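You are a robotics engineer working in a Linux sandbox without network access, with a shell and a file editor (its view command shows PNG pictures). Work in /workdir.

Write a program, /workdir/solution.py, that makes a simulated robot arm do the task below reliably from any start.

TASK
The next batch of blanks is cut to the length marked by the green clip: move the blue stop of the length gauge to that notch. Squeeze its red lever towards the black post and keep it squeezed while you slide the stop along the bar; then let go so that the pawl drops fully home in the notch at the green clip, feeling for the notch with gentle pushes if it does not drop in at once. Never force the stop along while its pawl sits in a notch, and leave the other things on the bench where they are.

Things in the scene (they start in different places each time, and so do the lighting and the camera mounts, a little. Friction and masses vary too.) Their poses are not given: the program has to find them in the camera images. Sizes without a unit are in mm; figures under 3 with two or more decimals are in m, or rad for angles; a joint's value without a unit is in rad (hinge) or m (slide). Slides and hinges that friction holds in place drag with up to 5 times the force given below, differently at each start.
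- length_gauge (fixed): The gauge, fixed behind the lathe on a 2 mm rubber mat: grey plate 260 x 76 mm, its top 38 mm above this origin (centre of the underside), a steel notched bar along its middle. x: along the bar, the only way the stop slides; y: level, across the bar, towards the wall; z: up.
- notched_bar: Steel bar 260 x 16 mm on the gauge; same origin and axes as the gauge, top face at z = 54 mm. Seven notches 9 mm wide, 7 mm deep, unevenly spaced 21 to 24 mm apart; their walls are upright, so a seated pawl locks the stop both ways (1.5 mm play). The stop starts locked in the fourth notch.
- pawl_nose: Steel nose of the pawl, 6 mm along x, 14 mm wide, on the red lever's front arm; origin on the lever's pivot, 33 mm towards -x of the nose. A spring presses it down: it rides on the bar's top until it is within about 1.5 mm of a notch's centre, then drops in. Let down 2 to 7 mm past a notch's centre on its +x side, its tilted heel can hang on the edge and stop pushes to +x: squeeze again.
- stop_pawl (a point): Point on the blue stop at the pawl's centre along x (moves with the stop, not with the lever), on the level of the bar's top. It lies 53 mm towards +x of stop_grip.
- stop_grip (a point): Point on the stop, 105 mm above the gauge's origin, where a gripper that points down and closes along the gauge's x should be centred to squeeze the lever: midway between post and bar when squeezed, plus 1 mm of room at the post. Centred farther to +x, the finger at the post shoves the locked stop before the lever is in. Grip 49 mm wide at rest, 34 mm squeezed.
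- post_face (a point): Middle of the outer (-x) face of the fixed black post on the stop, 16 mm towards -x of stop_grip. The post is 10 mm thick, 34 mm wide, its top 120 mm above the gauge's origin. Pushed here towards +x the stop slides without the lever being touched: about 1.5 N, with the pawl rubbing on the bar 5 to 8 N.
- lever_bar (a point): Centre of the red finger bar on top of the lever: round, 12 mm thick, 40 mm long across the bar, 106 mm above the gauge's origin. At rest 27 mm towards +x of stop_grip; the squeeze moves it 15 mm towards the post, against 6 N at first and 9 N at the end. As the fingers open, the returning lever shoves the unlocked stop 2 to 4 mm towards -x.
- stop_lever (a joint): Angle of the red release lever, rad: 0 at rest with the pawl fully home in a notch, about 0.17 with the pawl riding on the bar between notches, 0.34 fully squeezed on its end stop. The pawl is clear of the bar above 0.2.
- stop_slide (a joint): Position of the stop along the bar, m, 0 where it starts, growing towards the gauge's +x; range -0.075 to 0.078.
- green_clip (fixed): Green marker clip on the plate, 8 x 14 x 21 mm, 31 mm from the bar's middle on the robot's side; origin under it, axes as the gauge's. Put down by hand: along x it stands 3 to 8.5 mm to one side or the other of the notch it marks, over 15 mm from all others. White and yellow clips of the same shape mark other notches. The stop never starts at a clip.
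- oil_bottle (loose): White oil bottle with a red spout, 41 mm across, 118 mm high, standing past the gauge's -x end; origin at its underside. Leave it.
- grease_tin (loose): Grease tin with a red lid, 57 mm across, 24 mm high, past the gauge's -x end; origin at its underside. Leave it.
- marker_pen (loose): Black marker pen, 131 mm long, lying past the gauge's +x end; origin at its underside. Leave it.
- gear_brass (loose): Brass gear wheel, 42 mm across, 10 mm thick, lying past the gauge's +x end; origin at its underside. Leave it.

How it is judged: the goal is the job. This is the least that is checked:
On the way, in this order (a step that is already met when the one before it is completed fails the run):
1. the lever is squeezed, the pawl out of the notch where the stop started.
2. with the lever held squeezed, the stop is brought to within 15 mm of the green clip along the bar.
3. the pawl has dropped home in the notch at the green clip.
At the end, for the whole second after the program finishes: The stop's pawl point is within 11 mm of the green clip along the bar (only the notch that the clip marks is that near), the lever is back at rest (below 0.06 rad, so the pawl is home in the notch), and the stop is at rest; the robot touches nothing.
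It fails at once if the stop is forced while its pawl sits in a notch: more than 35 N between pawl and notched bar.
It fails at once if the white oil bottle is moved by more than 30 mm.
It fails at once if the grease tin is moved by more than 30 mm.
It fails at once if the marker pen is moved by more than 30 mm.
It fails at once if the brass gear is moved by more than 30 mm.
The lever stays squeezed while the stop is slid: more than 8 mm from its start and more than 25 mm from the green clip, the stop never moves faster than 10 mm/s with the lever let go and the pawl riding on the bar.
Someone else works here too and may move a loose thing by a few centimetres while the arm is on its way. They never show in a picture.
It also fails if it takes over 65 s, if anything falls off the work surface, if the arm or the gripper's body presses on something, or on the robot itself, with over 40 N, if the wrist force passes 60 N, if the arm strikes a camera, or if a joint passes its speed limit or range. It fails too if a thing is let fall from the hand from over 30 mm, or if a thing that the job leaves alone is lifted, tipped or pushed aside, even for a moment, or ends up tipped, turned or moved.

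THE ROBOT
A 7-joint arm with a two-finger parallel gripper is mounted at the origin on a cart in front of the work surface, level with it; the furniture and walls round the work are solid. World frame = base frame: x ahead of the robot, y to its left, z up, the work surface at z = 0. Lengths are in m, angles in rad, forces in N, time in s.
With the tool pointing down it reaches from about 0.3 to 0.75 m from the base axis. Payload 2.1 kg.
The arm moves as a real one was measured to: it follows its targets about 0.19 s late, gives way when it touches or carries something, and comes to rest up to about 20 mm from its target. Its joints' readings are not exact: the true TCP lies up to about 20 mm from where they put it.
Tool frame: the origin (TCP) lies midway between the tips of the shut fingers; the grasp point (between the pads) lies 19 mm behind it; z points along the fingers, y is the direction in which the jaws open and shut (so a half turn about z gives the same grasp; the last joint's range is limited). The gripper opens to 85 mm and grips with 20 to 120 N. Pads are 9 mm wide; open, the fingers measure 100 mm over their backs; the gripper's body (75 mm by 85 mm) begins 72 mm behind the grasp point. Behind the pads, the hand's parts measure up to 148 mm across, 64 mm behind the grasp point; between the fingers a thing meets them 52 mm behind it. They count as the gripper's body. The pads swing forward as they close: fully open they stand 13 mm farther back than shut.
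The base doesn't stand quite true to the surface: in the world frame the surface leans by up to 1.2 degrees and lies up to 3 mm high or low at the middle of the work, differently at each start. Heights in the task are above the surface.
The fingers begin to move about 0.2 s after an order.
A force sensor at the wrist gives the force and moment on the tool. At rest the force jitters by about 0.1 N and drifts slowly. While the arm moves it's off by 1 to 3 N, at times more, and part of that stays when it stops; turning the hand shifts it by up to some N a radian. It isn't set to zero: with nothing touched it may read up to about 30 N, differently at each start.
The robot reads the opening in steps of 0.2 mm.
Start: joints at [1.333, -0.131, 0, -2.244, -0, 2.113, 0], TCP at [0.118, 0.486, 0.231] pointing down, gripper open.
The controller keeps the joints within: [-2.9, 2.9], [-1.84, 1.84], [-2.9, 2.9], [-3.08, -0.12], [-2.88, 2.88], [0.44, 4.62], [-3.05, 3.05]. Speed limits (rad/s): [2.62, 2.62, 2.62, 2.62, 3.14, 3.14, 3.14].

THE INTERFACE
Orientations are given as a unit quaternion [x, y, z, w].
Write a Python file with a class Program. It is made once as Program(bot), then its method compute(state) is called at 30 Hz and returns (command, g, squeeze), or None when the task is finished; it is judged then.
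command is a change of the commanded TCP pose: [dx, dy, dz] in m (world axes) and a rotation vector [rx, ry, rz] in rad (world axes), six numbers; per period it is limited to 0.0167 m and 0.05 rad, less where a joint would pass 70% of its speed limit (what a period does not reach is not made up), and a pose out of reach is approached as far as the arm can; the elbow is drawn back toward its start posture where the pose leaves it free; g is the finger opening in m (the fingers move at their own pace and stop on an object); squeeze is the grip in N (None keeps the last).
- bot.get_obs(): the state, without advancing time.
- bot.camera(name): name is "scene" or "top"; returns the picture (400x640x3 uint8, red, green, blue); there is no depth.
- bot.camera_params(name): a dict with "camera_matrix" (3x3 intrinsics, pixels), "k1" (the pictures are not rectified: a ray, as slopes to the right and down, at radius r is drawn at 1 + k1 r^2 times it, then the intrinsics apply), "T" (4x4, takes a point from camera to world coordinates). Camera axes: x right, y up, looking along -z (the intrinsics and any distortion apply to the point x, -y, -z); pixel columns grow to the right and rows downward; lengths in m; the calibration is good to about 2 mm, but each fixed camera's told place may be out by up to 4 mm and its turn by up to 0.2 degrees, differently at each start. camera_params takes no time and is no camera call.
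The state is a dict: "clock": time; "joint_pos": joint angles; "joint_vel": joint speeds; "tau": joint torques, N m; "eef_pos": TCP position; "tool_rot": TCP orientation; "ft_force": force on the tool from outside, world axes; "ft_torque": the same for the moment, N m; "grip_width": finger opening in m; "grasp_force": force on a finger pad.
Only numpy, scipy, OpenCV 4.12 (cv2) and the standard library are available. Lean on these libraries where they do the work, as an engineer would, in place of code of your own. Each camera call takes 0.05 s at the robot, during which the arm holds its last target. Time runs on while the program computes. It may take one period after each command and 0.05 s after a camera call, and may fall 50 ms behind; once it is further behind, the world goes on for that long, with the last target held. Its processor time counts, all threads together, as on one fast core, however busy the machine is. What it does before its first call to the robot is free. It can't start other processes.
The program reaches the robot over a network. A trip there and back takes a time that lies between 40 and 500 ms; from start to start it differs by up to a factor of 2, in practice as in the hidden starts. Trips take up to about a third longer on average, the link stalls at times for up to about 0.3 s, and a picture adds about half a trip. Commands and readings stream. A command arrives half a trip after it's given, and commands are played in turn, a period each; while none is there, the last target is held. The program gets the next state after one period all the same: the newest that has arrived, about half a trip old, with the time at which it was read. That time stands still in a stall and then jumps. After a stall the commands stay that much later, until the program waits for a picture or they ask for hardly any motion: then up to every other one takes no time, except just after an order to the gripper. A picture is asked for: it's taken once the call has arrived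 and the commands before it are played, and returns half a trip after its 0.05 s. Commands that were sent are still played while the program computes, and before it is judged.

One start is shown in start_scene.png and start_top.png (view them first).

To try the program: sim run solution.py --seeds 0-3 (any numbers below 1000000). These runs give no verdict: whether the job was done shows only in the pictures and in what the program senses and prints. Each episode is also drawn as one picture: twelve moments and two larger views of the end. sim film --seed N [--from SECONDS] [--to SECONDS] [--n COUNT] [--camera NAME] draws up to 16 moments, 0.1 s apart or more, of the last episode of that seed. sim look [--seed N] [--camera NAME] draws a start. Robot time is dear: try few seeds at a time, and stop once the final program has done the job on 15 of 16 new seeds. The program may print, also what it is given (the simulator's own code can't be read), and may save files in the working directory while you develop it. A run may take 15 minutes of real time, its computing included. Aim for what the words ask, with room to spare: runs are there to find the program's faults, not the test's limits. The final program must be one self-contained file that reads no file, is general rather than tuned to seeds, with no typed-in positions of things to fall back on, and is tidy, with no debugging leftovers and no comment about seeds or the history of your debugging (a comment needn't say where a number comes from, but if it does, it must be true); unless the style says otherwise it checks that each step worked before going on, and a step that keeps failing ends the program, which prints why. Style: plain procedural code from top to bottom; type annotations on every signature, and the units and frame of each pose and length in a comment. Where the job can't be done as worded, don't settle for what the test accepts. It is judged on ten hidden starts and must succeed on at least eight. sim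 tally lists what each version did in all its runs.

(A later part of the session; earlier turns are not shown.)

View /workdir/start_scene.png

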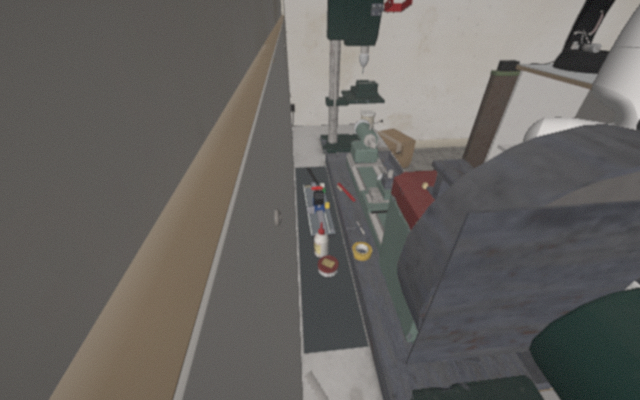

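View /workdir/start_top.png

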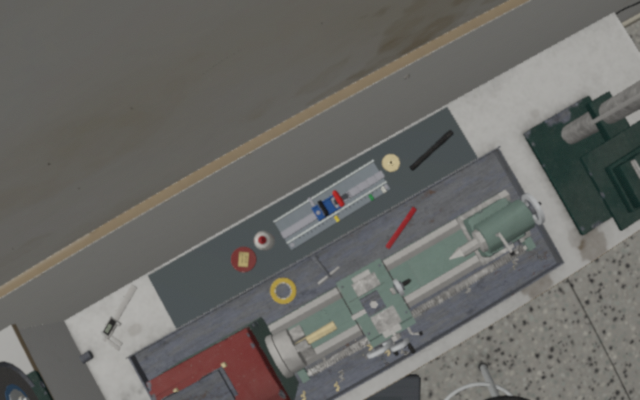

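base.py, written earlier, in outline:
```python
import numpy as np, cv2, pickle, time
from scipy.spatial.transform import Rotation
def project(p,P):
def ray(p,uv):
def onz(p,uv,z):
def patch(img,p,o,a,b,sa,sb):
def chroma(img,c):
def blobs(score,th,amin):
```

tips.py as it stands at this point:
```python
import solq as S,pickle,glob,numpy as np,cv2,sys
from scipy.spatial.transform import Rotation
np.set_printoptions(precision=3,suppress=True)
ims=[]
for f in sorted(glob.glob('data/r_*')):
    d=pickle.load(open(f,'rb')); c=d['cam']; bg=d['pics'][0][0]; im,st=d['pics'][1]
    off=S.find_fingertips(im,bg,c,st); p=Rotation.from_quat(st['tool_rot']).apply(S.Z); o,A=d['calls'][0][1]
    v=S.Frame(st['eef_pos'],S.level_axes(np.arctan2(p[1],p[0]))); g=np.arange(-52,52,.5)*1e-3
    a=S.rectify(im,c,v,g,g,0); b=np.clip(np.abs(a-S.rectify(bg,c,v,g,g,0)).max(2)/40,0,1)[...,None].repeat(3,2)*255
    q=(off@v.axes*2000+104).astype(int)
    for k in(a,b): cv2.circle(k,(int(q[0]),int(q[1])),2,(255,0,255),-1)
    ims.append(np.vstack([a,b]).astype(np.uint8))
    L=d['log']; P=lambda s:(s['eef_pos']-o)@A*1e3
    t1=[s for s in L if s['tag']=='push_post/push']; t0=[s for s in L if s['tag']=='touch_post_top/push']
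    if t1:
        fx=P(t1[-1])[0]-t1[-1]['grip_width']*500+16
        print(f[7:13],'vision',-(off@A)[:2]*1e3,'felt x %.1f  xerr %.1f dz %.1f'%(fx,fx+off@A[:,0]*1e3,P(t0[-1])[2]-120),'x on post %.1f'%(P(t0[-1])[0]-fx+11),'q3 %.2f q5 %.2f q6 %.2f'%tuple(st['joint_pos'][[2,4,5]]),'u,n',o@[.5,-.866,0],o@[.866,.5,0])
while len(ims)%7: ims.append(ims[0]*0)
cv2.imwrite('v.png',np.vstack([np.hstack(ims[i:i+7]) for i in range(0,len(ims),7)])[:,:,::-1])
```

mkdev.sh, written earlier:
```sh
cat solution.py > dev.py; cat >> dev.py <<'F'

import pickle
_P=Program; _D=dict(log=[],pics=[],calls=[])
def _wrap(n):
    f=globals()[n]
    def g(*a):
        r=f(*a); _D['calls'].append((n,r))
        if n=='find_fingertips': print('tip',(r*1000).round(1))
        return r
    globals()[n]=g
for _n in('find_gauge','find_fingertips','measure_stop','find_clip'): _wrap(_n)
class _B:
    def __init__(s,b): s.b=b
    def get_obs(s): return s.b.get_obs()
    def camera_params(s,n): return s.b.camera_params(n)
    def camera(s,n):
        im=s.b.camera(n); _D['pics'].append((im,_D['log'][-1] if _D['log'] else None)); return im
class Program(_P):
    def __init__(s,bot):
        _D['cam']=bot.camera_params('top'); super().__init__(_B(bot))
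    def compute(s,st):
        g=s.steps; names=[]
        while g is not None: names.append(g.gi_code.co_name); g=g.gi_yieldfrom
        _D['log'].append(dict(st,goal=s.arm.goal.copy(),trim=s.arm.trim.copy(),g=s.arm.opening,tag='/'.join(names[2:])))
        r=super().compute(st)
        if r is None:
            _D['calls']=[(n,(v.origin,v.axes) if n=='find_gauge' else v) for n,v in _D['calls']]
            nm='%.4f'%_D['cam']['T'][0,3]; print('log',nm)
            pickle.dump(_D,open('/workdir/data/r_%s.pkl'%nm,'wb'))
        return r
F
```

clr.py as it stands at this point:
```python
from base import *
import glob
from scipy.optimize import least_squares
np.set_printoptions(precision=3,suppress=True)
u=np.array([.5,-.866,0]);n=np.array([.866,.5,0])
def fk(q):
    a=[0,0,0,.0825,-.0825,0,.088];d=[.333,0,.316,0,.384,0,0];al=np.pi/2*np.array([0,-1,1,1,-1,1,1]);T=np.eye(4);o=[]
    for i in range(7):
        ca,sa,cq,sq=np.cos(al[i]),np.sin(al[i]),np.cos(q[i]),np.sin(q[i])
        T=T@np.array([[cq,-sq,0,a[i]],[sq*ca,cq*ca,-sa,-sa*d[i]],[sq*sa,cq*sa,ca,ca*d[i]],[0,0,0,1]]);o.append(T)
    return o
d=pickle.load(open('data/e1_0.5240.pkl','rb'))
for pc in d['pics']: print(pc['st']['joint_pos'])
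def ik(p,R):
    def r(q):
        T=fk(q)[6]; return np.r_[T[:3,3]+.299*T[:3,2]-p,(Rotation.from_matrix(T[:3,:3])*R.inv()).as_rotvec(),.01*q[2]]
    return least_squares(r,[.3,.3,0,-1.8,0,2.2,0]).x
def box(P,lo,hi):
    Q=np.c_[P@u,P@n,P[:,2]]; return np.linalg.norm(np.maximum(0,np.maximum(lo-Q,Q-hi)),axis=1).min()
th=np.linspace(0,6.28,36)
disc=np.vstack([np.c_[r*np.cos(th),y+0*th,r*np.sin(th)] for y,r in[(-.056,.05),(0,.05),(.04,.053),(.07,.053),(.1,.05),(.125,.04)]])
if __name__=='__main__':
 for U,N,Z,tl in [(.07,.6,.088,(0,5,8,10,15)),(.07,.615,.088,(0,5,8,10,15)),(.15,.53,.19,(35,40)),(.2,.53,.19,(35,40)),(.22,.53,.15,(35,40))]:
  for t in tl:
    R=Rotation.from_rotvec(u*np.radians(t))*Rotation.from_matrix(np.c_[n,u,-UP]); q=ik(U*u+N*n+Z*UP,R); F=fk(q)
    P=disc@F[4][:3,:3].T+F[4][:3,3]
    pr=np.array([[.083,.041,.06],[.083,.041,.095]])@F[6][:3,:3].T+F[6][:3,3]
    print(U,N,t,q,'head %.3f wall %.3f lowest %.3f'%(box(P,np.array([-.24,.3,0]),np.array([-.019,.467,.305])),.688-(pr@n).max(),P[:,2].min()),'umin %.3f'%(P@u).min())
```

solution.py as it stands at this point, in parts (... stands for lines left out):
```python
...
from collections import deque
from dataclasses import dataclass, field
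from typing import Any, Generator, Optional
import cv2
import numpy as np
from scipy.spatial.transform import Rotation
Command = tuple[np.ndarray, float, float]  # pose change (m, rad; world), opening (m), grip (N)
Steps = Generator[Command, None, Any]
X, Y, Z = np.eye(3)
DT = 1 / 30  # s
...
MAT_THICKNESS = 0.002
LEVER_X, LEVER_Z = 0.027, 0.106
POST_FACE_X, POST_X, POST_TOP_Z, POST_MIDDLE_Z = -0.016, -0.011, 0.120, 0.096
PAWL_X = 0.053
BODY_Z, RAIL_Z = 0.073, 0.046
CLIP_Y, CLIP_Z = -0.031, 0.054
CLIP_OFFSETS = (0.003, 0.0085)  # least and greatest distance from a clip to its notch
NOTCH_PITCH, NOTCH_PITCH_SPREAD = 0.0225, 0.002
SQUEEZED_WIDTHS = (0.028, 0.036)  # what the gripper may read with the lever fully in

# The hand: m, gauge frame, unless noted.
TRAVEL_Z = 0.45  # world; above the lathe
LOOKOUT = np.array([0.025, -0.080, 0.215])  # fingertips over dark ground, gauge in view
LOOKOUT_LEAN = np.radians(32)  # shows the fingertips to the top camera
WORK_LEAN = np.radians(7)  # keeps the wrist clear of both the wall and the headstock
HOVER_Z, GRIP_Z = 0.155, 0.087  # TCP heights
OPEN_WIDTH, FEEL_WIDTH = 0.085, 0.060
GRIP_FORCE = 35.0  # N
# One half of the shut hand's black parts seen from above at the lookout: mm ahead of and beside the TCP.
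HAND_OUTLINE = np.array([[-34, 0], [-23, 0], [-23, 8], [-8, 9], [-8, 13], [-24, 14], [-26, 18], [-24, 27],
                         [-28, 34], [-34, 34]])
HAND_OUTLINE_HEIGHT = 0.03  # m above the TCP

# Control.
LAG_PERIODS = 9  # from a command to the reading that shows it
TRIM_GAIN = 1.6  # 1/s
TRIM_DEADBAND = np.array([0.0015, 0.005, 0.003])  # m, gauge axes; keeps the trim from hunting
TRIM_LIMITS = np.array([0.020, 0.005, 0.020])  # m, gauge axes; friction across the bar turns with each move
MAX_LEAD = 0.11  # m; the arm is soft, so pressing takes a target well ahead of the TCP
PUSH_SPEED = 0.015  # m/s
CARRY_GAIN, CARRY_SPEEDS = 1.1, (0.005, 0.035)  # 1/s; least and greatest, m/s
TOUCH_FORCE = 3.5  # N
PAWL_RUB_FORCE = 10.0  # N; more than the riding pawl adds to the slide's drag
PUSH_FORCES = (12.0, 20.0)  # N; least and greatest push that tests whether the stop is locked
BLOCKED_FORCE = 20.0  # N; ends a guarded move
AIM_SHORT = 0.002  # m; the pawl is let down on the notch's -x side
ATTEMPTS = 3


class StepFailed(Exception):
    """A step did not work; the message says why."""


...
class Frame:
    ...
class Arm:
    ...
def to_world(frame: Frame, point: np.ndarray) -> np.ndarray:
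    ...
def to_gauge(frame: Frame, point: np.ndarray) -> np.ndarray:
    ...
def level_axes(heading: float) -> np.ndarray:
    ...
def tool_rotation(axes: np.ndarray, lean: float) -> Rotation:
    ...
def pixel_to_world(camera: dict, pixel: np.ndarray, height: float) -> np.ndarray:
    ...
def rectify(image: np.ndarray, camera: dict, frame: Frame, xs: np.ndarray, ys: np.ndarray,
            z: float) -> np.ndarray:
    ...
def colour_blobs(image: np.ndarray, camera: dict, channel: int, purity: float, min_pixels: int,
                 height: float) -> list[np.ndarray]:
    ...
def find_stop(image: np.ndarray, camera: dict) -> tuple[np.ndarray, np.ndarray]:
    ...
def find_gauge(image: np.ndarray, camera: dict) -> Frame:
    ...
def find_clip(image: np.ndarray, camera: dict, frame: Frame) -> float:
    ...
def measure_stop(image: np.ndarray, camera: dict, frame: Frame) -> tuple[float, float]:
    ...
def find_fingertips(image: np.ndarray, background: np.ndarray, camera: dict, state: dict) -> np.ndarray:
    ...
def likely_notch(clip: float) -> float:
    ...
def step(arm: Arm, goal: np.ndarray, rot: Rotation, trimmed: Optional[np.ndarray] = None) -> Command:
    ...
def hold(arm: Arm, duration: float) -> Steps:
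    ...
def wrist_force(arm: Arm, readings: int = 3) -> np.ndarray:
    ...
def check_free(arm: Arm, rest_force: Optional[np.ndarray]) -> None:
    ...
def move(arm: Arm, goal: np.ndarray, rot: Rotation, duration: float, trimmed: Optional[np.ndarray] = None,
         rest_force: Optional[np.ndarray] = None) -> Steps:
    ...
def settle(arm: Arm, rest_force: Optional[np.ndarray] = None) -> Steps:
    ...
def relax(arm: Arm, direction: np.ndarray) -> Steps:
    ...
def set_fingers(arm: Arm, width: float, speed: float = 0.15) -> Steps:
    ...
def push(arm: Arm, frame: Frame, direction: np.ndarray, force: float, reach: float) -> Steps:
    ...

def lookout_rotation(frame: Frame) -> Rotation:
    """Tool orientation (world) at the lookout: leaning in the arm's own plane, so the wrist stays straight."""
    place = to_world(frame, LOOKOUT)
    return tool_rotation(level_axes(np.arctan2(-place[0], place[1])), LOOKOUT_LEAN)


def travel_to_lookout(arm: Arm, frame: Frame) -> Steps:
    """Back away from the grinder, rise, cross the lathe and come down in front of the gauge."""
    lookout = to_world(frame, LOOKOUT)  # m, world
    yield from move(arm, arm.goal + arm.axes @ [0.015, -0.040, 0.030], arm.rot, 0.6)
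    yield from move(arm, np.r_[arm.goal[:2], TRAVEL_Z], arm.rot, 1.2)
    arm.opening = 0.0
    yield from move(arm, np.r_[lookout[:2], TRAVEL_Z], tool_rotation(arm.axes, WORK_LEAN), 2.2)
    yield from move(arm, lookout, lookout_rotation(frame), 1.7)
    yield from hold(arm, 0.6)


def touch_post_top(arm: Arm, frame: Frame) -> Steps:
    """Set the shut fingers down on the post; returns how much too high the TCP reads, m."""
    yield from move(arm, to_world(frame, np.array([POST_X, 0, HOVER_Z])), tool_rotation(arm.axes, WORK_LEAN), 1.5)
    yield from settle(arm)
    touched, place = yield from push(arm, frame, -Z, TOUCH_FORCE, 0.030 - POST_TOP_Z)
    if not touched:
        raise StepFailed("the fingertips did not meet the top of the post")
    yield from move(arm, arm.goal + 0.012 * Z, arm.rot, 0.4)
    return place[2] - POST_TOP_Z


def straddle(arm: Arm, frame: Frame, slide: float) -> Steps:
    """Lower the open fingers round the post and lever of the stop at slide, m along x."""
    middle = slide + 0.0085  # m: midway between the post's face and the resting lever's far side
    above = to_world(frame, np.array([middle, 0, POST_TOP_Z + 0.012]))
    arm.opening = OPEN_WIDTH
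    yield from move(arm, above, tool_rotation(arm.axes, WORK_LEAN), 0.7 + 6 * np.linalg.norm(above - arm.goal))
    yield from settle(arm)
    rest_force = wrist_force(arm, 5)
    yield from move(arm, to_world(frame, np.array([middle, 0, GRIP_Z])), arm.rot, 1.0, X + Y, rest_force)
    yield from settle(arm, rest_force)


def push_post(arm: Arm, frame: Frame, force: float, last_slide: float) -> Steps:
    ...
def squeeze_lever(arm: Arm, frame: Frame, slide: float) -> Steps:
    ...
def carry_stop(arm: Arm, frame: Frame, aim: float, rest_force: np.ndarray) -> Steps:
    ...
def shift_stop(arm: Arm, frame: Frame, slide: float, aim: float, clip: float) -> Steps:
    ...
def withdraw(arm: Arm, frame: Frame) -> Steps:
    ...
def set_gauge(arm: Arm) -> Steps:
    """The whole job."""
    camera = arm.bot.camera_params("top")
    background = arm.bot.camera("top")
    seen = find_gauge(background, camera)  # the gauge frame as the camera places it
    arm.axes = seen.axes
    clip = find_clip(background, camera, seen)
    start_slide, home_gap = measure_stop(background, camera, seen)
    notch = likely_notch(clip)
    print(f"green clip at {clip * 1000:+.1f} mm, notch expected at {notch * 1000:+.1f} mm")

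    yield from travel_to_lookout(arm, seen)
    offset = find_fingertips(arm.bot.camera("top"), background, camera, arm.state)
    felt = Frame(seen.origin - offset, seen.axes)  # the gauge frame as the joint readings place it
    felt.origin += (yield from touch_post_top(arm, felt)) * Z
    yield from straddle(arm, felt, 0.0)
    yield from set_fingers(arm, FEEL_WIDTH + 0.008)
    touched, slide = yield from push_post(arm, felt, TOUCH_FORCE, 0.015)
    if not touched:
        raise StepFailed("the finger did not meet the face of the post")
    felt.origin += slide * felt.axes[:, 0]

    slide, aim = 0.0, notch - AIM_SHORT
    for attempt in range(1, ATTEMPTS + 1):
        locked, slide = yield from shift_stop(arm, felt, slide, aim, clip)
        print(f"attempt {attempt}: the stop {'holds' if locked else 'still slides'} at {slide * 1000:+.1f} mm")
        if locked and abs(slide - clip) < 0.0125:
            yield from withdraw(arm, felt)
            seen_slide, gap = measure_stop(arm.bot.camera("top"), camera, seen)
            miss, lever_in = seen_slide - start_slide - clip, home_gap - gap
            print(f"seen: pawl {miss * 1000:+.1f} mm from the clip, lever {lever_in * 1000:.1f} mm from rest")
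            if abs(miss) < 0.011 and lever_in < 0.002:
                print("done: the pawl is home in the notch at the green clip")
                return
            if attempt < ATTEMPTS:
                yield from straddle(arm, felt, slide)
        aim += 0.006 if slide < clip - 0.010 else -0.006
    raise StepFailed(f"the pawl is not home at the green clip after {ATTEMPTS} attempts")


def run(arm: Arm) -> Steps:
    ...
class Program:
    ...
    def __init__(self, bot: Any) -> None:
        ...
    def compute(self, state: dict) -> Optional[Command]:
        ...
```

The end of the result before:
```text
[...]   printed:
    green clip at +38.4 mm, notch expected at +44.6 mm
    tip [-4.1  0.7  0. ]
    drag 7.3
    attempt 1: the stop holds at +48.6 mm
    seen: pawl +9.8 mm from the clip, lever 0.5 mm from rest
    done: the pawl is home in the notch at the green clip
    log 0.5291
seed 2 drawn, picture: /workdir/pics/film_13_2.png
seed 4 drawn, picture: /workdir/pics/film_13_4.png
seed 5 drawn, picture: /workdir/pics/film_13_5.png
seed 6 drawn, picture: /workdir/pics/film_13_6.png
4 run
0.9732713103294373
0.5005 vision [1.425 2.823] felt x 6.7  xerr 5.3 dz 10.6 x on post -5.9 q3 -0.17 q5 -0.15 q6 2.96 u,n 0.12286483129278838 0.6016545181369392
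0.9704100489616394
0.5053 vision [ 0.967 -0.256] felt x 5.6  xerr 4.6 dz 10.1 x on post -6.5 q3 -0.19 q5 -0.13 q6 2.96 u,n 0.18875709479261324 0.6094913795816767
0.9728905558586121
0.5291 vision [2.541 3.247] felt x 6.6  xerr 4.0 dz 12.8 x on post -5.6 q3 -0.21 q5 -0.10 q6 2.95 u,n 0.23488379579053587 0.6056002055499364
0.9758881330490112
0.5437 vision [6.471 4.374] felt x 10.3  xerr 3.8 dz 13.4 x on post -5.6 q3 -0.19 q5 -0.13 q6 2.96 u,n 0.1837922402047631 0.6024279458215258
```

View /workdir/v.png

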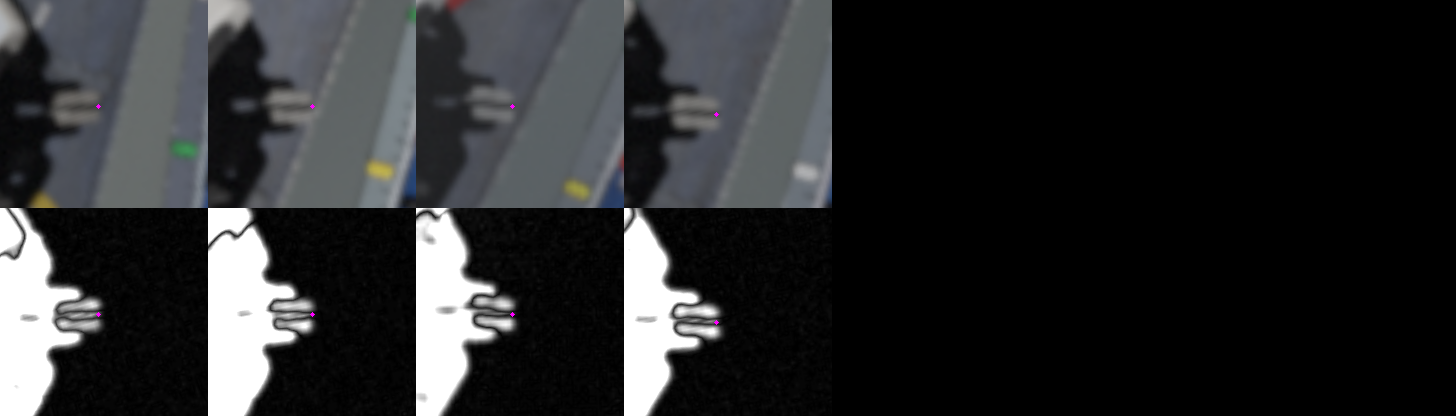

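```bash
cd /workdir; cat > sc.py <<'E'
from base import *
import glob,sys
ims=[]
for f in sorted(glob.glob('data/r_*')):
    d=pickle.load(open(f,'rb'))
    if 'scene' not in d: continue
    o,A=d['calls'][0][1]; st=d['sst']; off=[v for n,v in d['calls'] if n=='find_fingertips'][0]
    L=d['log']; Y=np.array([(s['eef_pos']+off-o)@A[:,1] for s in L if s['tag'].startswith(('shift','push_post'))])*1e3
    print(f[7:13],'y at grip %.1f range %.1f %.1f'%(((st['eef_pos']+off-o)@A)[1]*1e3,Y.min(),Y.max()),'w',st['grip_width'])
    c=project(d['scam'],st['eef_pos']).astype(int); im=d['scene'][c[1]-30:c[1]+25,c[0]-22:c[0]+22]
    ims.append(cv2.resize((255*(im/255)**.6).astype(np.uint8),None,fx=8,fy=8,interpolation=cv2.INTER_CUBIC))
while len(ims)%4: ims.append(ims[0]*0)
cv2.imwrite('v.png',np.vstack([np.hstack(ims[i:i+4]) for i in range(0,len(ims),4)])[:,:,::-1])
E
python3 sc.py; sim film --seed 5 --from 22 --to 27 --n 4 --camera top
```

View /workdir/v.png

```text
0.5005 y at grip 2.6 range -0.4 2.8 w 0.032035
0.5053 y at grip 1.0 range -3.5 1.5 w 0.03225
0.5291 y at grip 3.1 range -5.5 4.1 w 0.03225
0.5437 y at grip 0.9 range -5.3 1.5 w 0.032465
picture: /workdir/pics/part_2_5.png
```

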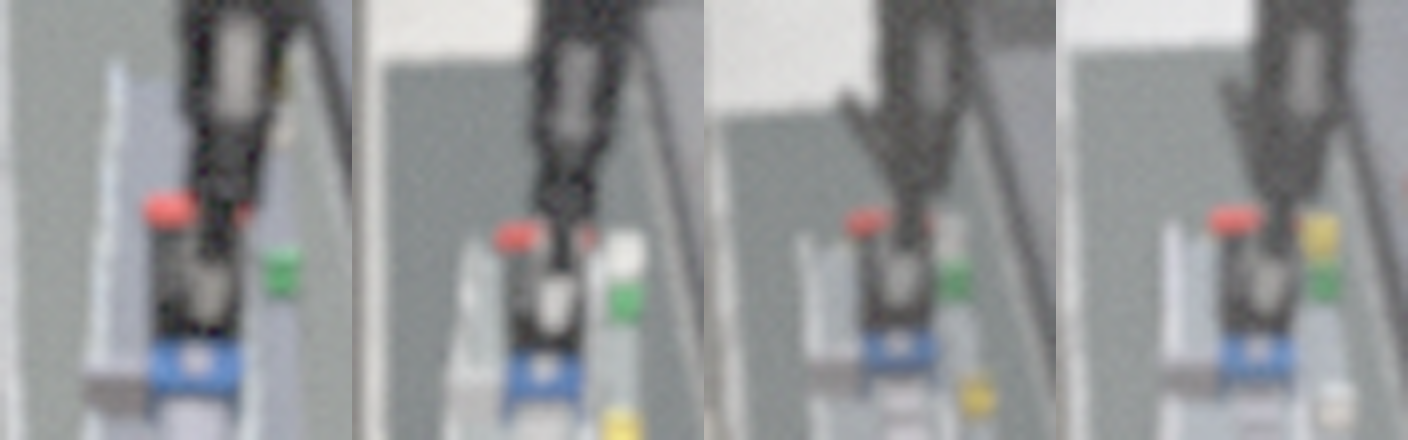

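```bash
cd /workdir; python3 - <<'E'
s=open('solution.py').read()
s=s.replace('''[[-34, 0], [-23, 0], [-23, 8], [-8, 9], [-8, 13], [-24, 14], [-26, 18], [-24, 27],
                         [-28, 34], [-34, 34]]''','''[[-34, 0], [-20, 0], [-20, 8], [-5, 9], [-5, 13], [-21, 14], [-23, 18], [-21, 27],
                         [-25, 34], [-34, 34]]''')
s=s.replace('''NOTCH_PITCH, NOTCH''','''CLIP_RANGE = 0.0118  # the marked notch is nearer to the clip than this, all others are farther
PAWL_PLAY = 0.0015
NOTCH_PITCH, NOTCH''')
s=s.replace("if locked and abs(slide - clip) < 0.0125:","if locked and abs(slide - PAWL_PLAY - clip) < CLIP_RANGE:")
s=s.replace("if abs(miss) < 0.011 and lever_in < 0.002:","if abs(miss - PAWL_PLAY) < CLIP_RANGE and lever_in < LEVER_HOME:")
s=s.replace("SQUEEZED_WIDTHS =","LEVER_HOME = 0.0025  # the lever bar is nearer than this to its resting place when the pawl is home\nSQUEEZED_WIDTHS =")
s=s.replace("aim += 0.006 if slide < clip - 0.010 else -0.006","aim += AIM_STEP if slide < clip - CLIP_OFFSETS[1] else -AIM_STEP")
s=s.replace("ATTEMPTS = 3","AIM_STEP = 0.007  # m; change of aim after a miss\nATTEMPTS = 3")
open('solution.py','w').write(s)
E
sh mkdev.sh; sed 's/^AIM_SHORT = 0.002/AIM_SHORT = -0.007/' dev.py > devf.py; sim run devf.py --seeds 7-9
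```

```text
seed 7: ran (40.84 s, 0.1 s of it while the program computed)
  peaks (forces smoothed over 0.04 s; joint_speed as a share of its limit): {'wrist_N': 14.44, 'joint_speed': 0.38}
  printed:
    green clip at -48.1 mm, notch expected at -43.7 mm
    tip [-7.9 -1.5  0. ]
    drag 2.9
    attempt 1: the stop still slides at -33.6 mm
    drag 3.3
    attempt 2: the stop holds at -41.7 mm
    seen: pawl +6.9 mm from the clip, lever 0.2 mm from rest
    done: the pawl is home in the notch at the green clip
    log 0.5139
seed 8: ran (42.96 s, 0.1 s of it while the program computed)
  peaks (forces smoothed over 0.04 s; joint_speed as a share of its limit): {'wrist_N': 17.25, 'joint_speed': 0.38}
  printed:
    green clip at -50.2 mm, notch expected at -44.7 mm
    tip [-6.8 -2.6  0. ]
    drag 6.8
    attempt 1: the stop still slides at -35.5 mm
    drag 6.4
    attempt 2: the stop holds at -41.4 mm
    seen: pawl +8.2 mm from the clip, lever -0.5 mm from rest
    done: the pawl is home in the notch at the green clip
    log 0.5101
seed 9: ran (50.72 s, 0.1 s of it while the program computed)
  peaks (forces smoothed over 0.04 s; joint_speed as a share of its limit): {'wrist_N': 14.83, 'joint_speed': 0.39}
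  printed:
    green clip at +73.0 mm, notch expected at +67.4 mm
    tip [-3.2  1.6  0. ]
    drag 2.9
    attempt 1: the stop holds at +77.5 mm
    seen: pawl +6.2 mm from the clip, lever 9.0 mm from rest
    drag 2.7
    attempt 2: the stop holds at +68.1 mm
    seen: pawl -3.4 mm from the clip, lever 0.8 mm from rest
    done: the pawl is home in the notch at the green clip
    log 0.5147
seed 7 drawn, picture: /workdir/pics/film_16_7.png
seed 8 drawn, picture: /workdir/pics/film_16_8.png
seed 9 drawn, picture: /workdir/pics/film_16_9.png
3 run
```

```bash
cd /workdir; cat > clr2.py <<'E'
exec(open('clr.py').read().split("d=pickle")[0]+'def box'+open('clr.py').read().split('def box')[1].split("if __name__")[0])
for f in sorted(glob.glob('data/r_*')):
    d=pickle.load(open(f,'rb')); H=[];W=[]
    for s in d['log'][::3]:
        F=fk(s['joint_pos']); P=disc@F[4][:3,:3].T+F[4][:3,3]
        pr=np.array([[.083,.041,.06],[.083,.041,.095]])@F[6][:3,:3].T+F[6][:3,3]
        H.append(min(box(P,np.array([-.24,.3,0]),np.array([-.019,.467,.305])),box(P,np.array([-.2,.33,0]),np.array([-.075,.433,.374]))));W.append(.688-(pr@n).max())
    L=d['log']; e=np.array([s['eef_pos']-s['goal'] for s in L[:70]]); F=np.array([s['ft_force'] for s in L[1:180]]);F-=F[0]
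    print(f[7:13],'head %.3f wall %.3f'%(min(H),min(W)),'err@1.8s',e[55],'Fmax travel %.1f'%np.linalg.norm(F,axis=1).max())
E
python3 clr2.py; python3 tips.py | grep vision; python3 sc.py; sed -n 1,100p solution.py
```

View /workdir/v.png

```text
0.5005 head 0.038 wall 0.020 err@1.8s [ 0.001 -0.002 -0.016] Fmax travel 4.3
0.5053 head 0.079 wall 0.022 err@1.8s [ 0.001 -0.002 -0.016] Fmax travel 3.4
0.5101 head 0.081 wall 0.017 err@1.8s [ 0.002 -0.002 -0.017] Fmax travel 7.9
0.5139 head 0.050 wall 0.010 err@1.8s [ 0.002 -0.002 -0.016] Fmax travel 4.8
0.5147 head 0.091 wall -0.001 err@1.8s [ 0.002 -0.001 -0.024] Fmax travel 4.5
0.5291 head 0.099 wall 0.017 err@1.8s [ 0.002 -0.002 -0.016] Fmax travel 6.4
0.5437 head 0.077 wall 0.024 err@1.8s [ 0.002 -0.002 -0.018] Fmax travel 5.4
0.5005 vision [1.425 2.823] felt x 6.7  xerr 5.3 dz 10.6 x on post -5.9 q3 -0.17 q5 -0.15 q6 2.96 u,n 0.12286483129278838 0.6016545181369392
0.5053 vision [ 0.967 -0.256] felt x 5.6  xerr 4.6 dz 10.1 x on post -6.5 q3 -0.19 q5 -0.13 q6 2.96 u,n 0.18875709479261324 0.6094913795816767
0.5101 vision [-0.273  4.464] felt x 4.8  xerr 5.1 dz 10.1 x on post -5.5 q3 -0.21 q5 -0.11 q6 2.95 u,n 0.2213085596537296 0.6001922113080209
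0.5139 vision [1.999 4.583] felt x 7.1  xerr 5.1 dz 12.2 x on post -5.8 q3 -0.16 q5 -0.11 q6 2.96 u,n 0.15195571224663504 0.6036604663400738
0.5147 vision [ 1.745 -0.978] felt x 7.4  xerr 5.7 dz 9.7 x on post -5.7 q3 -0.20 q5 -0.09 q6 2.95 u,n 0.20225642393570495 0.612234536674806
0.5291 vision [2.541 3.247] felt x 6.6  xerr 4.0 dz 12.8 x on post -5.6 q3 -0.21 q5 -0.10 q6 2.95 u,n 0.23488379579053587 0.6056002055499364
0.5437 vision [6.471 4.374] felt x 10.3  xerr 3.8 dz 13.4 x on post -5.6 q3 -0.19 q5 -0.13 q6 2.96 u,n 0.1837922402047631 0.6024279458215258
0.5005 y at grip 2.6 range -0.4 2.8 w 0.032035
0.5053 y at grip 1.0 range -3.5 1.5 w 0.03225
0.5101 y at grip 4.0 range -4.1 4.3 w 0.032465
0.5139 y at grip 3.8 range -5.1 3.8 w 0.03268
0.5147 y at grip 2.6 range -3.3 4.5 w 0.03311
0.5291 y at grip 3.1 range -5.5 4.1 w 0.03225
0.5437 y at grip 0.9 range -5.3 1.5 w 0.032465
"""Move the blue stop of the length gauge to the notch marked by the green clip.

The top camera finds the gauge and the fingertips; two touches on the post fix the
hand's height and its place along the bar. The hand then squeezes the lever, slides
the stop to just short of the notch, lets go and pushes the post gently until the
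pawl locks. A last picture confirms that the lever is home at the clip.

Units: m, rad, N, s. Frames:
  world  the robot's base frame.
  gauge  x along the bar, y towards the wall, z up; the origin lies under stop_grip's
         starting place, level with the gauge's underside.
"""
from collections import deque
from dataclasses import dataclass, field
from typing import Any, Generator, Optional

import cv2
import numpy as np
from scipy.spatial.transform import Rotation

Command = tuple[np.ndarray, float, float]  # pose change (m, rad; world), opening (m), grip (N)
Steps = Generator[Command, None, Any]

X, Y, Z = np.eye(3)
DT = 1 / 30  # s

# The gauge: m, gauge frame; places along x are relative to stop_grip.
MAT_THICKNESS = 0.002
LEVER_X, LEVER_Z = 0.027, 0.106
POST_FACE_X, POST_X, POST_TOP_Z, POST_MIDDLE_Z = -0.016, -0.011, 0.120, 0.096
PAWL_X = 0.053
BODY_Z, RAIL_Z = 0.073, 0.046
CLIP_Y, CLIP_Z = -0.031, 0.054
CLIP_OFFSETS = (0.003, 0.0085)  # least and greatest distance from a clip to its notch
CLIP_RANGE = 0.0118  # the marked notch is nearer to the clip than this, all others are farther
PAWL_PLAY = 0.0015
NOTCH_PITCH, NOTCH_PITCH_SPREAD = 0.0225, 0.002
LEVER_HOME = 0.0025  # the lever bar is nearer than this to its resting place when the pawl is home
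SQUEEZED_WIDTHS = (0.028, 0.036)  # what the gripper may read with the lever fully in

# The hand: m, gauge frame, unless noted.
TRAVEL_Z = 0.45  # world; above the lathe
LOOKOUT = np.array([0.025, -0.080, 0.215])  # fingertips over dark ground, gauge in view
LOOKOUT_LEAN = np.radians(32)  # shows the fingertips to the top camera
WORK_LEAN = np.radians(7)  # keeps the wrist clear of both the wall and the headstock
HOVER_Z, GRIP_Z = 0.155, 0.087  # TCP heights
OPEN_WIDTH, FEEL_WIDTH = 0.085, 0.060
GRIP_FORCE = 35.0  # N
# One half of the shut hand's black parts seen from above at the lookout: mm ahead of and beside the TCP.
HAND_OUTLINE = np.array([[-34, 0], [-20, 0], [-20, 8], [-5, 9], [-5, 13], [-21, 14], [-23, 18], [-21, 27],
                         [-25, 34], [-34, 34]])
HAND_OUTLINE_HEIGHT = 0.03  # m above the TCP

# Control.
LAG_PERIODS = 9  # from a command to the reading that shows it
TRIM_GAIN = 1.6  # 1/s
TRIM_DEADBAND = np.array([0.0015, 0.005, 0.003])  # m, gauge axes; keeps the trim from hunting
TRIM_LIMITS = np.array([0.020, 0.005, 0.020])  # m, gauge axes; friction across the bar turns with each move
MAX_LEAD = 0.11  # m; the arm is soft, so pressing takes a target well ahead of the TCP
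PUSH_SPEED = 0.015  # m/s
CARRY_GAIN, CARRY_SPEEDS = 1.1, (0.005, 0.035)  # 1/s; least and greatest, m/s
TOUCH_FORCE = 3.5  # N
PAWL_RUB_FORCE = 10.0  # N; more than the riding pawl adds to the slide's drag
PUSH_FORCES = (12.0, 20.0)  # N; least and greatest push that tests whether the stop is locked
BLOCKED_FORCE = 20.0  # N; ends a guarded move
AIM_SHORT = 0.002  # m; the pawl is let down on the notch's -x side
AIM_STEP = 0.007  # m; change of aim after a miss
ATTEMPTS = 3


class StepFailed(Exception):
    """A step did not work; the message says why."""


@dataclass
class Frame:
    """The gauge frame in the world."""
    origin: np.ndarray  # m, world
    axes: np.ndarray  # columns: the gauge's x, y, z in the world


@dataclass
class Arm:
    """The newest reading and what the arm has been told."""
    bot: Any
    state: dict
    goal: np.ndarray  # m, world: where the TCP should read
    rot: Rotation  # commanded tool orientation, world
    axes: np.ndarray = field(default_factory=lambda: np.eye(3))  # the gauge's axes in the world, once found
    trim: np.ndarray = field(default_factory=lambda: np.zeros(3))  # m, world: target minus goal
    past_goals: deque = field(default_factory=lambda: deque(maxlen=LAG_PERIODS))
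    forces: deque = field(default_factory=lambda: deque(maxlen=8))  # N, world
    fresh: bool = True  # False while the link stalls
    opening: float = OPEN_WIDTH  # m


# ---------------------------------------------------------------- geometry

def to_world(frame: Frame, point: np.ndarray) -> np.ndarray:
    """Points from the gauge frame to the world, m."""
```

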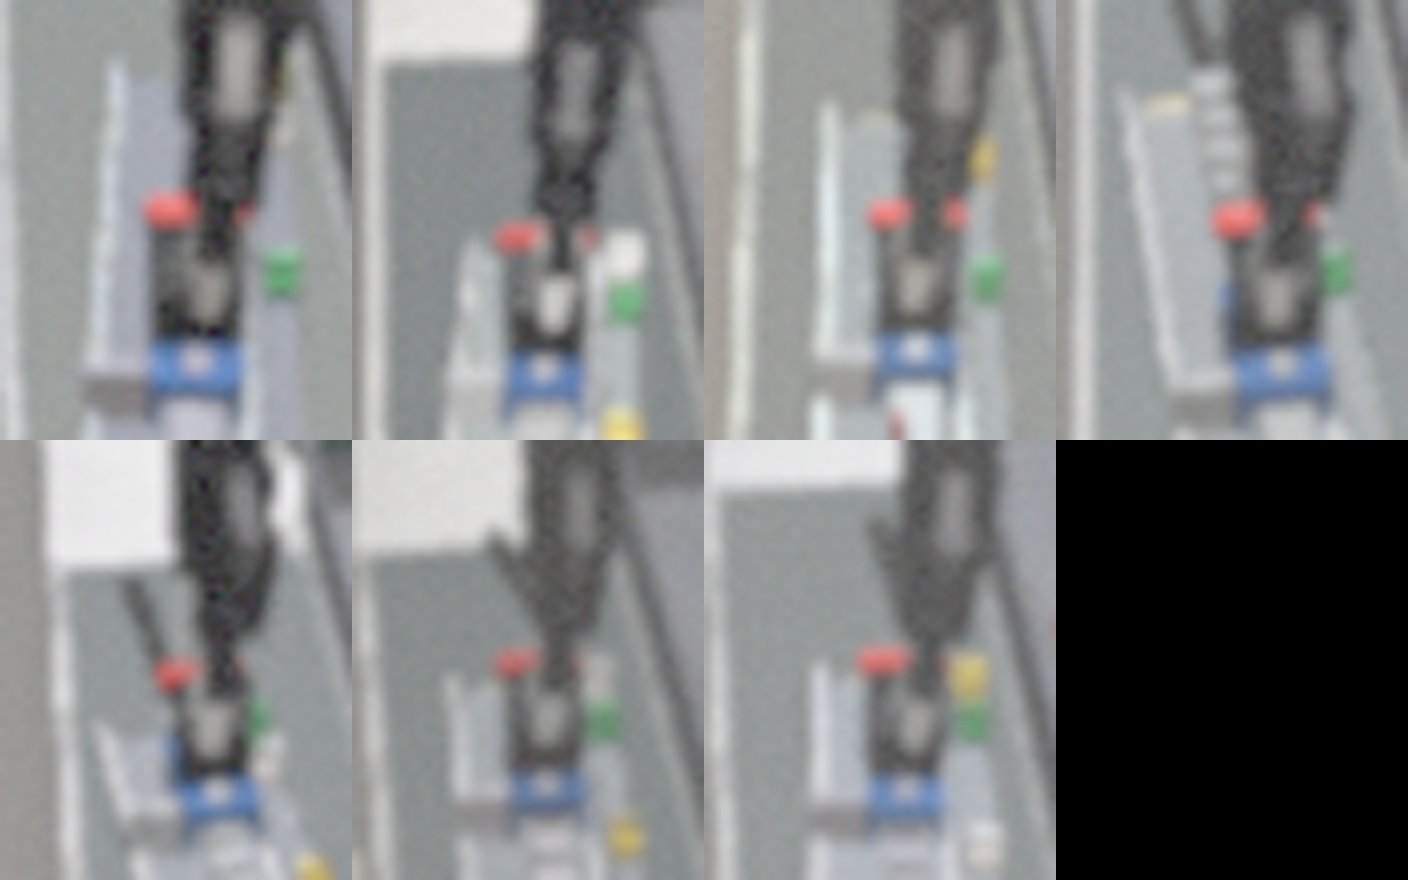

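```bash
cd /workdir; python3 - <<'E'
s=open('solution.py').read()
def rep(a,b):
    global s
    assert a in s,a
    s=s.replace(a,b)
rep('''WORK_LEAN = np.radians(7)  # keeps the wrist clear of both the wall and the headstock
''','''WORK_LEAN = np.radians(12)  # keeps the wrist off the wall
HEADSTOCK_LEAN = np.radians(9)  # less when sliding to -x, where the forearm nears the lathe's headstock
''')
rep('''def travel_to_lookout(arm: Arm, frame: Frame) -> Steps:
    """Back away from the grinder, rise, cross the lathe and come down in front of the gauge."""''','''def travel_to_lookout(arm: Arm, frame: Frame) -> Steps:
    """Back away from the grinder, rise, cross the lathe and come down in front of the gauge."""''')
rep('''def touch_post_top(arm: Arm, frame: Frame) -> Steps:
    """Set the shut fingers down on the post; returns how much too high the TCP reads, m."""
    yield from move(arm, to_world(frame, np.array([POST_X, 0, HOVER_Z])), tool_rotation(arm.axes, WORK_LEAN), 1.5)''','''def touch_post_top(arm: Arm, frame: Frame, rot: Rotation) -> Steps:
    """Set the shut fingers down on the post, turned to rot (world); returns how much too high the TCP reads, m."""
    yield from move(arm, to_world(frame, np.array([POST_X, 0, HOVER_Z])), rot, 1.5)''')
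rep('''def straddle(arm: Arm, frame: Frame, slide: float) -> Steps:
    """Lower the open fingers round the post and lever of the stop at slide, m along x."""''','''def straddle(arm: Arm, frame: Frame, rot: Rotation, slide: float) -> Steps:
    """Lower the open fingers, turned to rot (world), round the post and lever of the stop at slide, m along x."""''')
rep("yield from move(arm, above, tool_rotation(arm.axes, WORK_LEAN), 0.7","yield from move(arm, above, rot, 0.7")
rep("    felt.origin += (yield from touch_post_top(arm, felt)) * Z\n    yield from straddle(arm, felt, 0.0)","    work_rot = tool_rotation(felt.axes, WORK_LEAN if clip > 0 else HEADSTOCK_LEAN)  # world\n    felt.origin += (yield from touch_post_top(arm, felt, work_rot)) * Z\n    yield from straddle(arm, felt, work_rot, 0.0)")
rep("straddle(arm, felt, slide)","straddle(arm, felt, work_rot, slide)")
rep("finds the gauge and the fingertips;","finds the gauge and the hand;")
rep("find_fingertips","find_hand")
rep("    slide, aim = 0.0, notch - AIM_SHORT\n","    slide, aim = 0.0, notch - AIM_SHORT  # m along x\n")
open('solution.py','w').write(s)
E
sed -i 's/find_fingertips/find_hand/g' mkdev.sh; sim run solution.py --seeds 100-102;sim run solution.py --seeds 103-105;sim run solution.py --seeds 106-108
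```

```text
seed 100: ran (32.71 s, 0.08 s of it while the program computed)
  peaks (forces smoothed over 0.04 s; joint_speed as a share of its limit): {'wrist_N': 15.04, 'joint_speed': 0.36}
  printed:
    green clip at +73.6 mm, notch expected at +67.7 mm
    attempt 1: the stop holds at +67.7 mm
    seen: pawl -5.0 mm from the clip, lever 0.1 mm from rest
    done: the pawl is home in the notch at the green clip
seed 101: refused: no start without overlap: the arm at home: gripper body/arm wrist3 and bench_grinder (bench_grinder_c14) overlap by 2.87 mm
seed 102: ran (33.32 s, 0.09 s of it while the program computed)
  peaks (forces smoothed over 0.04 s; joint_speed as a share of its limit): {'wrist_N': 17.29, 'joint_speed': 0.35}
  printed:
    green clip at +73.9 mm, notch expected at +67.8 mm
    attempt 1: the stop holds at +69.8 mm
    seen: pawl -4.9 mm from the clip, lever 0.5 mm from rest
    done: the pawl is home in the notch at the green clip
seed 100 drawn, picture: /workdir/pics/film_19_100.png
seed 102 drawn, picture: /workdir/pics/film_19_102.png
3 run; prints shown for 2 of 3 runs
seed 103: ran (34.01 s, 0.1 s of it while the program computed)
  peaks (forces smoothed over 0.04 s; joint_speed as a share of its limit): {'wrist_N': 19.72, 'joint_speed': 0.35}
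  printed:
    green clip at +72.7 mm, notch expected at +67.3 mm
    attempt 1: the stop holds at +69.7 mm
    seen: pawl -3.6 mm from the clip, lever 0.7 mm from rest
    done: the pawl is home in the notch at the green clip
seed 104: ran (32.27 s, 0.08 s of it while the program computed)
  peaks (forces smoothed over 0.04 s; joint_speed as a share of its limit): {'wrist_N': 15.71, 'joint_speed': 0.34}
  printed:
    green clip at -48.5 mm, notch expected at -43.9 mm
    attempt 1: the stop holds at -41.7 mm
    seen: pawl +7.3 mm from the clip, lever 0.1 mm from rest
    done: the pawl is home in the notch at the green clip
seed 105: ran (32.92 s, 0.09 s of it while the program computed)
  peaks (forces smoothed over 0.04 s; joint_speed as a share of its limit): {'wrist_N': 16.93, 'joint_speed': 0.34}
  printed:
    green clip at -48.5 mm, notch expected at -43.9 mm
    attempt 1: the stop holds at -41.6 mm
    seen: pawl +6.8 mm from the clip, lever -0.3 mm from rest
    done: the pawl is home in the notch at the green clip
seed 103 drawn, picture: /workdir/pics/film_22_103.png
seed 104 drawn, picture: /workdir/pics/film_22_104.png
seed 105 drawn, picture: /workdir/pics/film_22_105.png
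3 run
seed 106: ran (32.23 s, 0.09 s of it while the program computed)
  peaks (forces smoothed over 0.04 s; joint_speed as a share of its limit): {'wrist_N': 14.27, 'joint_speed': 0.35}
  printed:
    green clip at +41.5 mm, notch expected at +46.1 mm
    attempt 1: the stop holds at +47.0 mm
    seen: pawl +6.3 mm from the clip, lever 0.5 mm from rest
    done: the pawl is home in the notch at the green clip
seed 107: ran (32.58 s, 0.12 s of it while the program computed)
  peaks (forces smoothed over 0.04 s; joint_speed as a share of its limit): {'wrist_N': 16.99, 'joint_speed': 0.35}
  printed:
    green clip at -49.6 mm, notch expected at -44.5 mm
    attempt 1: the stop holds at -41.5 mm
    seen: pawl +8.2 mm from the clip, lever 0.0 mm from rest
    done: the pawl is home in the notch at the green clip
seed 108: ran (31.89 s, 0.09 s of it while the program computed)
  peaks (forces smoothed over 0.04 s; joint_speed as a share of its limit): {'wrist_N': 14.68, 'joint_speed': 0.35}
  printed:
    green clip at +41.0 mm, notch expected at +45.9 mm
    attempt 1: the stop holds at +48.4 mm
    seen: pawl +7.2 mm from the clip, lever 0.7 mm from rest
    done: the pawl is home in the notch at the green clip
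seed 106 drawn, picture: /workdir/pics/film_25_106.png
seed 107 drawn, picture: /workdir/pics/film_25_107.png
seed 108 drawn, picture: /workdir/pics/film_25_108.png
3 run
```

```bash
cd /workdir; sim run solution.py --seeds 109-111;sim run solution.py --seeds 112-114;sim run solution.py --seeds 115-116; sim tally
```

View /workdir/pics/film_22_103.png

```text
seed 109: ran (32.58 s, 0.12 s of it while the program computed)
  peaks (forces smoothed over 0.04 s; joint_speed as a share of its limit): {'wrist_N': 15.55, 'joint_speed': 0.35}
  printed:
    green clip at +76.0 mm, notch expected at +69.0 mm
    attempt 1: the stop holds at +69.7 mm
    seen: pawl -6.3 mm from the clip, lever 0.7 mm from rest
    done: the pawl is home in the notch at the green clip
seed 110: ran (32.94 s, 0.12 s of it while the program computed)
  peaks (forces smoothed over 0.04 s; joint_speed as a share of its limit): {'wrist_N': 16.65, 'joint_speed': 0.34}
  printed:
    green clip at +73.9 mm, notch expected at +67.8 mm
    attempt 1: the stop holds at +69.8 mm
    seen: pawl -4.7 mm from the clip, lever 0.8 mm from rest
    done: the pawl is home in the notch at the green clip
seed 111: ran (32.76 s, 0.12 s of it while the program computed)
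  peaks (forces smoothed over 0.04 s; joint_speed as a share of its limit): {'wrist_N': 17.38, 'joint_speed': 0.35}
  printed:
    green clip at +39.9 mm, notch expected at +45.3 mm
    attempt 1: the stop holds at +48.4 mm
    seen: pawl +8.0 mm from the clip, lever 0.3 mm from rest
    done: the pawl is home in the notch at the green clip
seed 109 drawn, picture: /workdir/pics/film_28_109.png
seed 110 drawn, picture: /workdir/pics/film_28_110.png
seed 111 drawn, picture: /workdir/pics/film_28_111.png
3 run
seed 112: refused: no start without overlap: the arm at home: gripper body/arm wrist3 and bench_grinder (bench_grinder_c14) overlap by 3.53 mm
seed 113: ran (32.68 s, 0.1 s of it while the program computed)
  peaks (forces smoothed over 0.04 s; joint_speed as a share of its limit): {'wrist_N': 16.88, 'joint_speed': 0.34}
  printed:
    green clip at +40.2 mm, notch expected at +45.4 mm
    attempt 1: the stop holds at +48.8 mm
    seen: pawl +8.2 mm from the clip, lever 0.6 mm from rest
    done: the pawl is home in the notch at the green clip
seed 114: refused: no start without overlap: the arm at home: gripper body/arm wrist3 and bench_grinder (bench_grinder_c14) overlap by 2.32 mm
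seed 113 drawn, picture: /workdir/pics/film_29_113.png
3 run; prints shown for 1 of 3 runs
seed 115: ran (31.97 s, 0.11 s of it while the program computed)
  peaks (forces smoothed over 0.04 s; joint_speed as a share of its limit): {'wrist_N': 14.96, 'joint_speed': 0.34}
  printed:
    green clip at -48.9 mm, notch expected at -44.1 mm
    attempt 1: the stop holds at -41.8 mm
    seen: pawl +7.8 mm from the clip, lever 0.4 mm from rest
    done: the pawl is home in the notch at the green clip
seed 116: ran (33.17 s, 0.11 s of it while the program computed)
  peaks (forces smoothed over 0.04 s; joint_speed as a share of its limit): {'wrist_N': 17.25, 'joint_speed': 0.35}
  printed:
    green clip at +74.6 mm, notch expected at +68.1 mm
    attempt 1: the stop holds at +69.8 mm
    seen: pawl -5.2 mm from the clip, lever 0.7 mm from rest
    done: the pawl is home in the notch at the green clip
seed 115 drawn, picture: /workdir/pics/film_33_115.png
seed 116 drawn, picture: /workdir/pics/film_33_116.png
2 run
version 1, grab.py: 3 runs, on seeds 0-2; peak wrist force 0 N, highest fall 0 mm, largest shift of a thing to be left alone 0 mm
version 2, exp1.py: 2 runs, on seeds 0-1; peak wrist force 1 N, highest fall 0 mm, largest shift of a thing to be left alone 0 mm
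version 3, dev.py: 1 runs, on seeds 0; peak wrist force 9 N, highest fall 0 mm, largest shift of a thing to be left alone 0 mm
version 4, dev.py: 2 runs, on seeds 0-1; peak wrist force 18 N, highest fall 0 mm, largest shift of a thing to be left alone 0 mm
version 5, dev.py: 4 runs, on seeds 2,4-6; peak wrist force 18 N, highest fall 0 mm, largest shift of a thing to be left alone 0 mm
version 6, devf.py: 3 runs, on seeds 7-9; peak wrist force 17 N, highest fall 0 mm, largest shift of a thing to be left alone 0 mm
version 7, solution.py as it stands: 14 runs, on seeds 100,102-111,113,115-116; peak wrist force 20 N, highest fall 0 mm, largest shift of a thing to be left alone 0 mm
```

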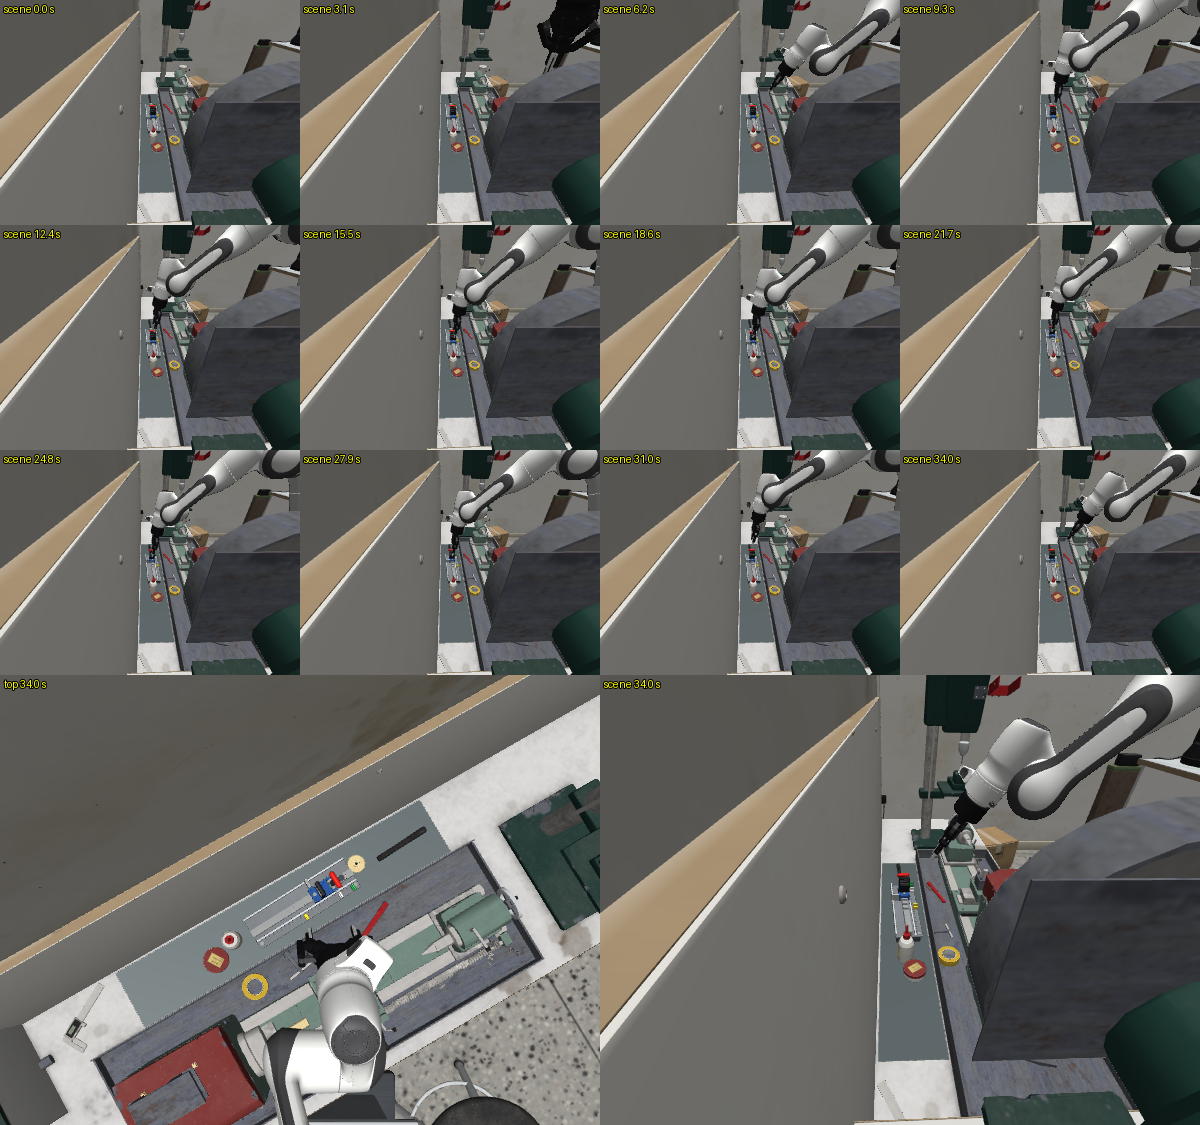

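```bash
cd /workdir; sim run solution.py --seeds 117-118; sim tally | tail -1; grep -n -i "seed\|debug\|pickle\|open(" solution.py; awk 'length>120' solution.py
```

```text
seed 117: ran (32.14 s, 0.1 s of it while the program computed)
  peaks (forces smoothed over 0.04 s; joint_speed as a share of its limit): {'wrist_N': 14.0, 'joint_speed': 0.34}
  printed:
    green clip at +73.5 mm, notch expected at +67.6 mm
    attempt 1: the stop holds at +68.4 mm
    seen: pawl -4.2 mm from the clip, lever 0.6 mm from rest
    done: the pawl is home in the notch at the green clip
seed 118: ran (32.57 s, 0.07 s of it while the program computed)
  peaks (forces smoothed over 0.04 s; joint_speed as a share of its limit): {'wrist_N': 15.5, 'joint_speed': 0.35}
  printed:
    green clip at +73.3 mm, notch expected at +67.5 mm
    attempt 1: the stop holds at +69.7 mm
    seen: pawl -3.9 mm from the clip, lever 0.9 mm from rest
    done: the pawl is home in the notch at the green clip
seed 117 drawn, picture: /workdir/pics/film_35_117.png
seed 118 drawn, picture: /workdir/pics/film_35_118.png
2 run
version 7, solution.py as it stands: 16 runs, on seeds 100,102-111,113,115-118; peak wrist force 20 N, highest fall 0 mm, largest shift of a thing to be left alone 0 mm
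```

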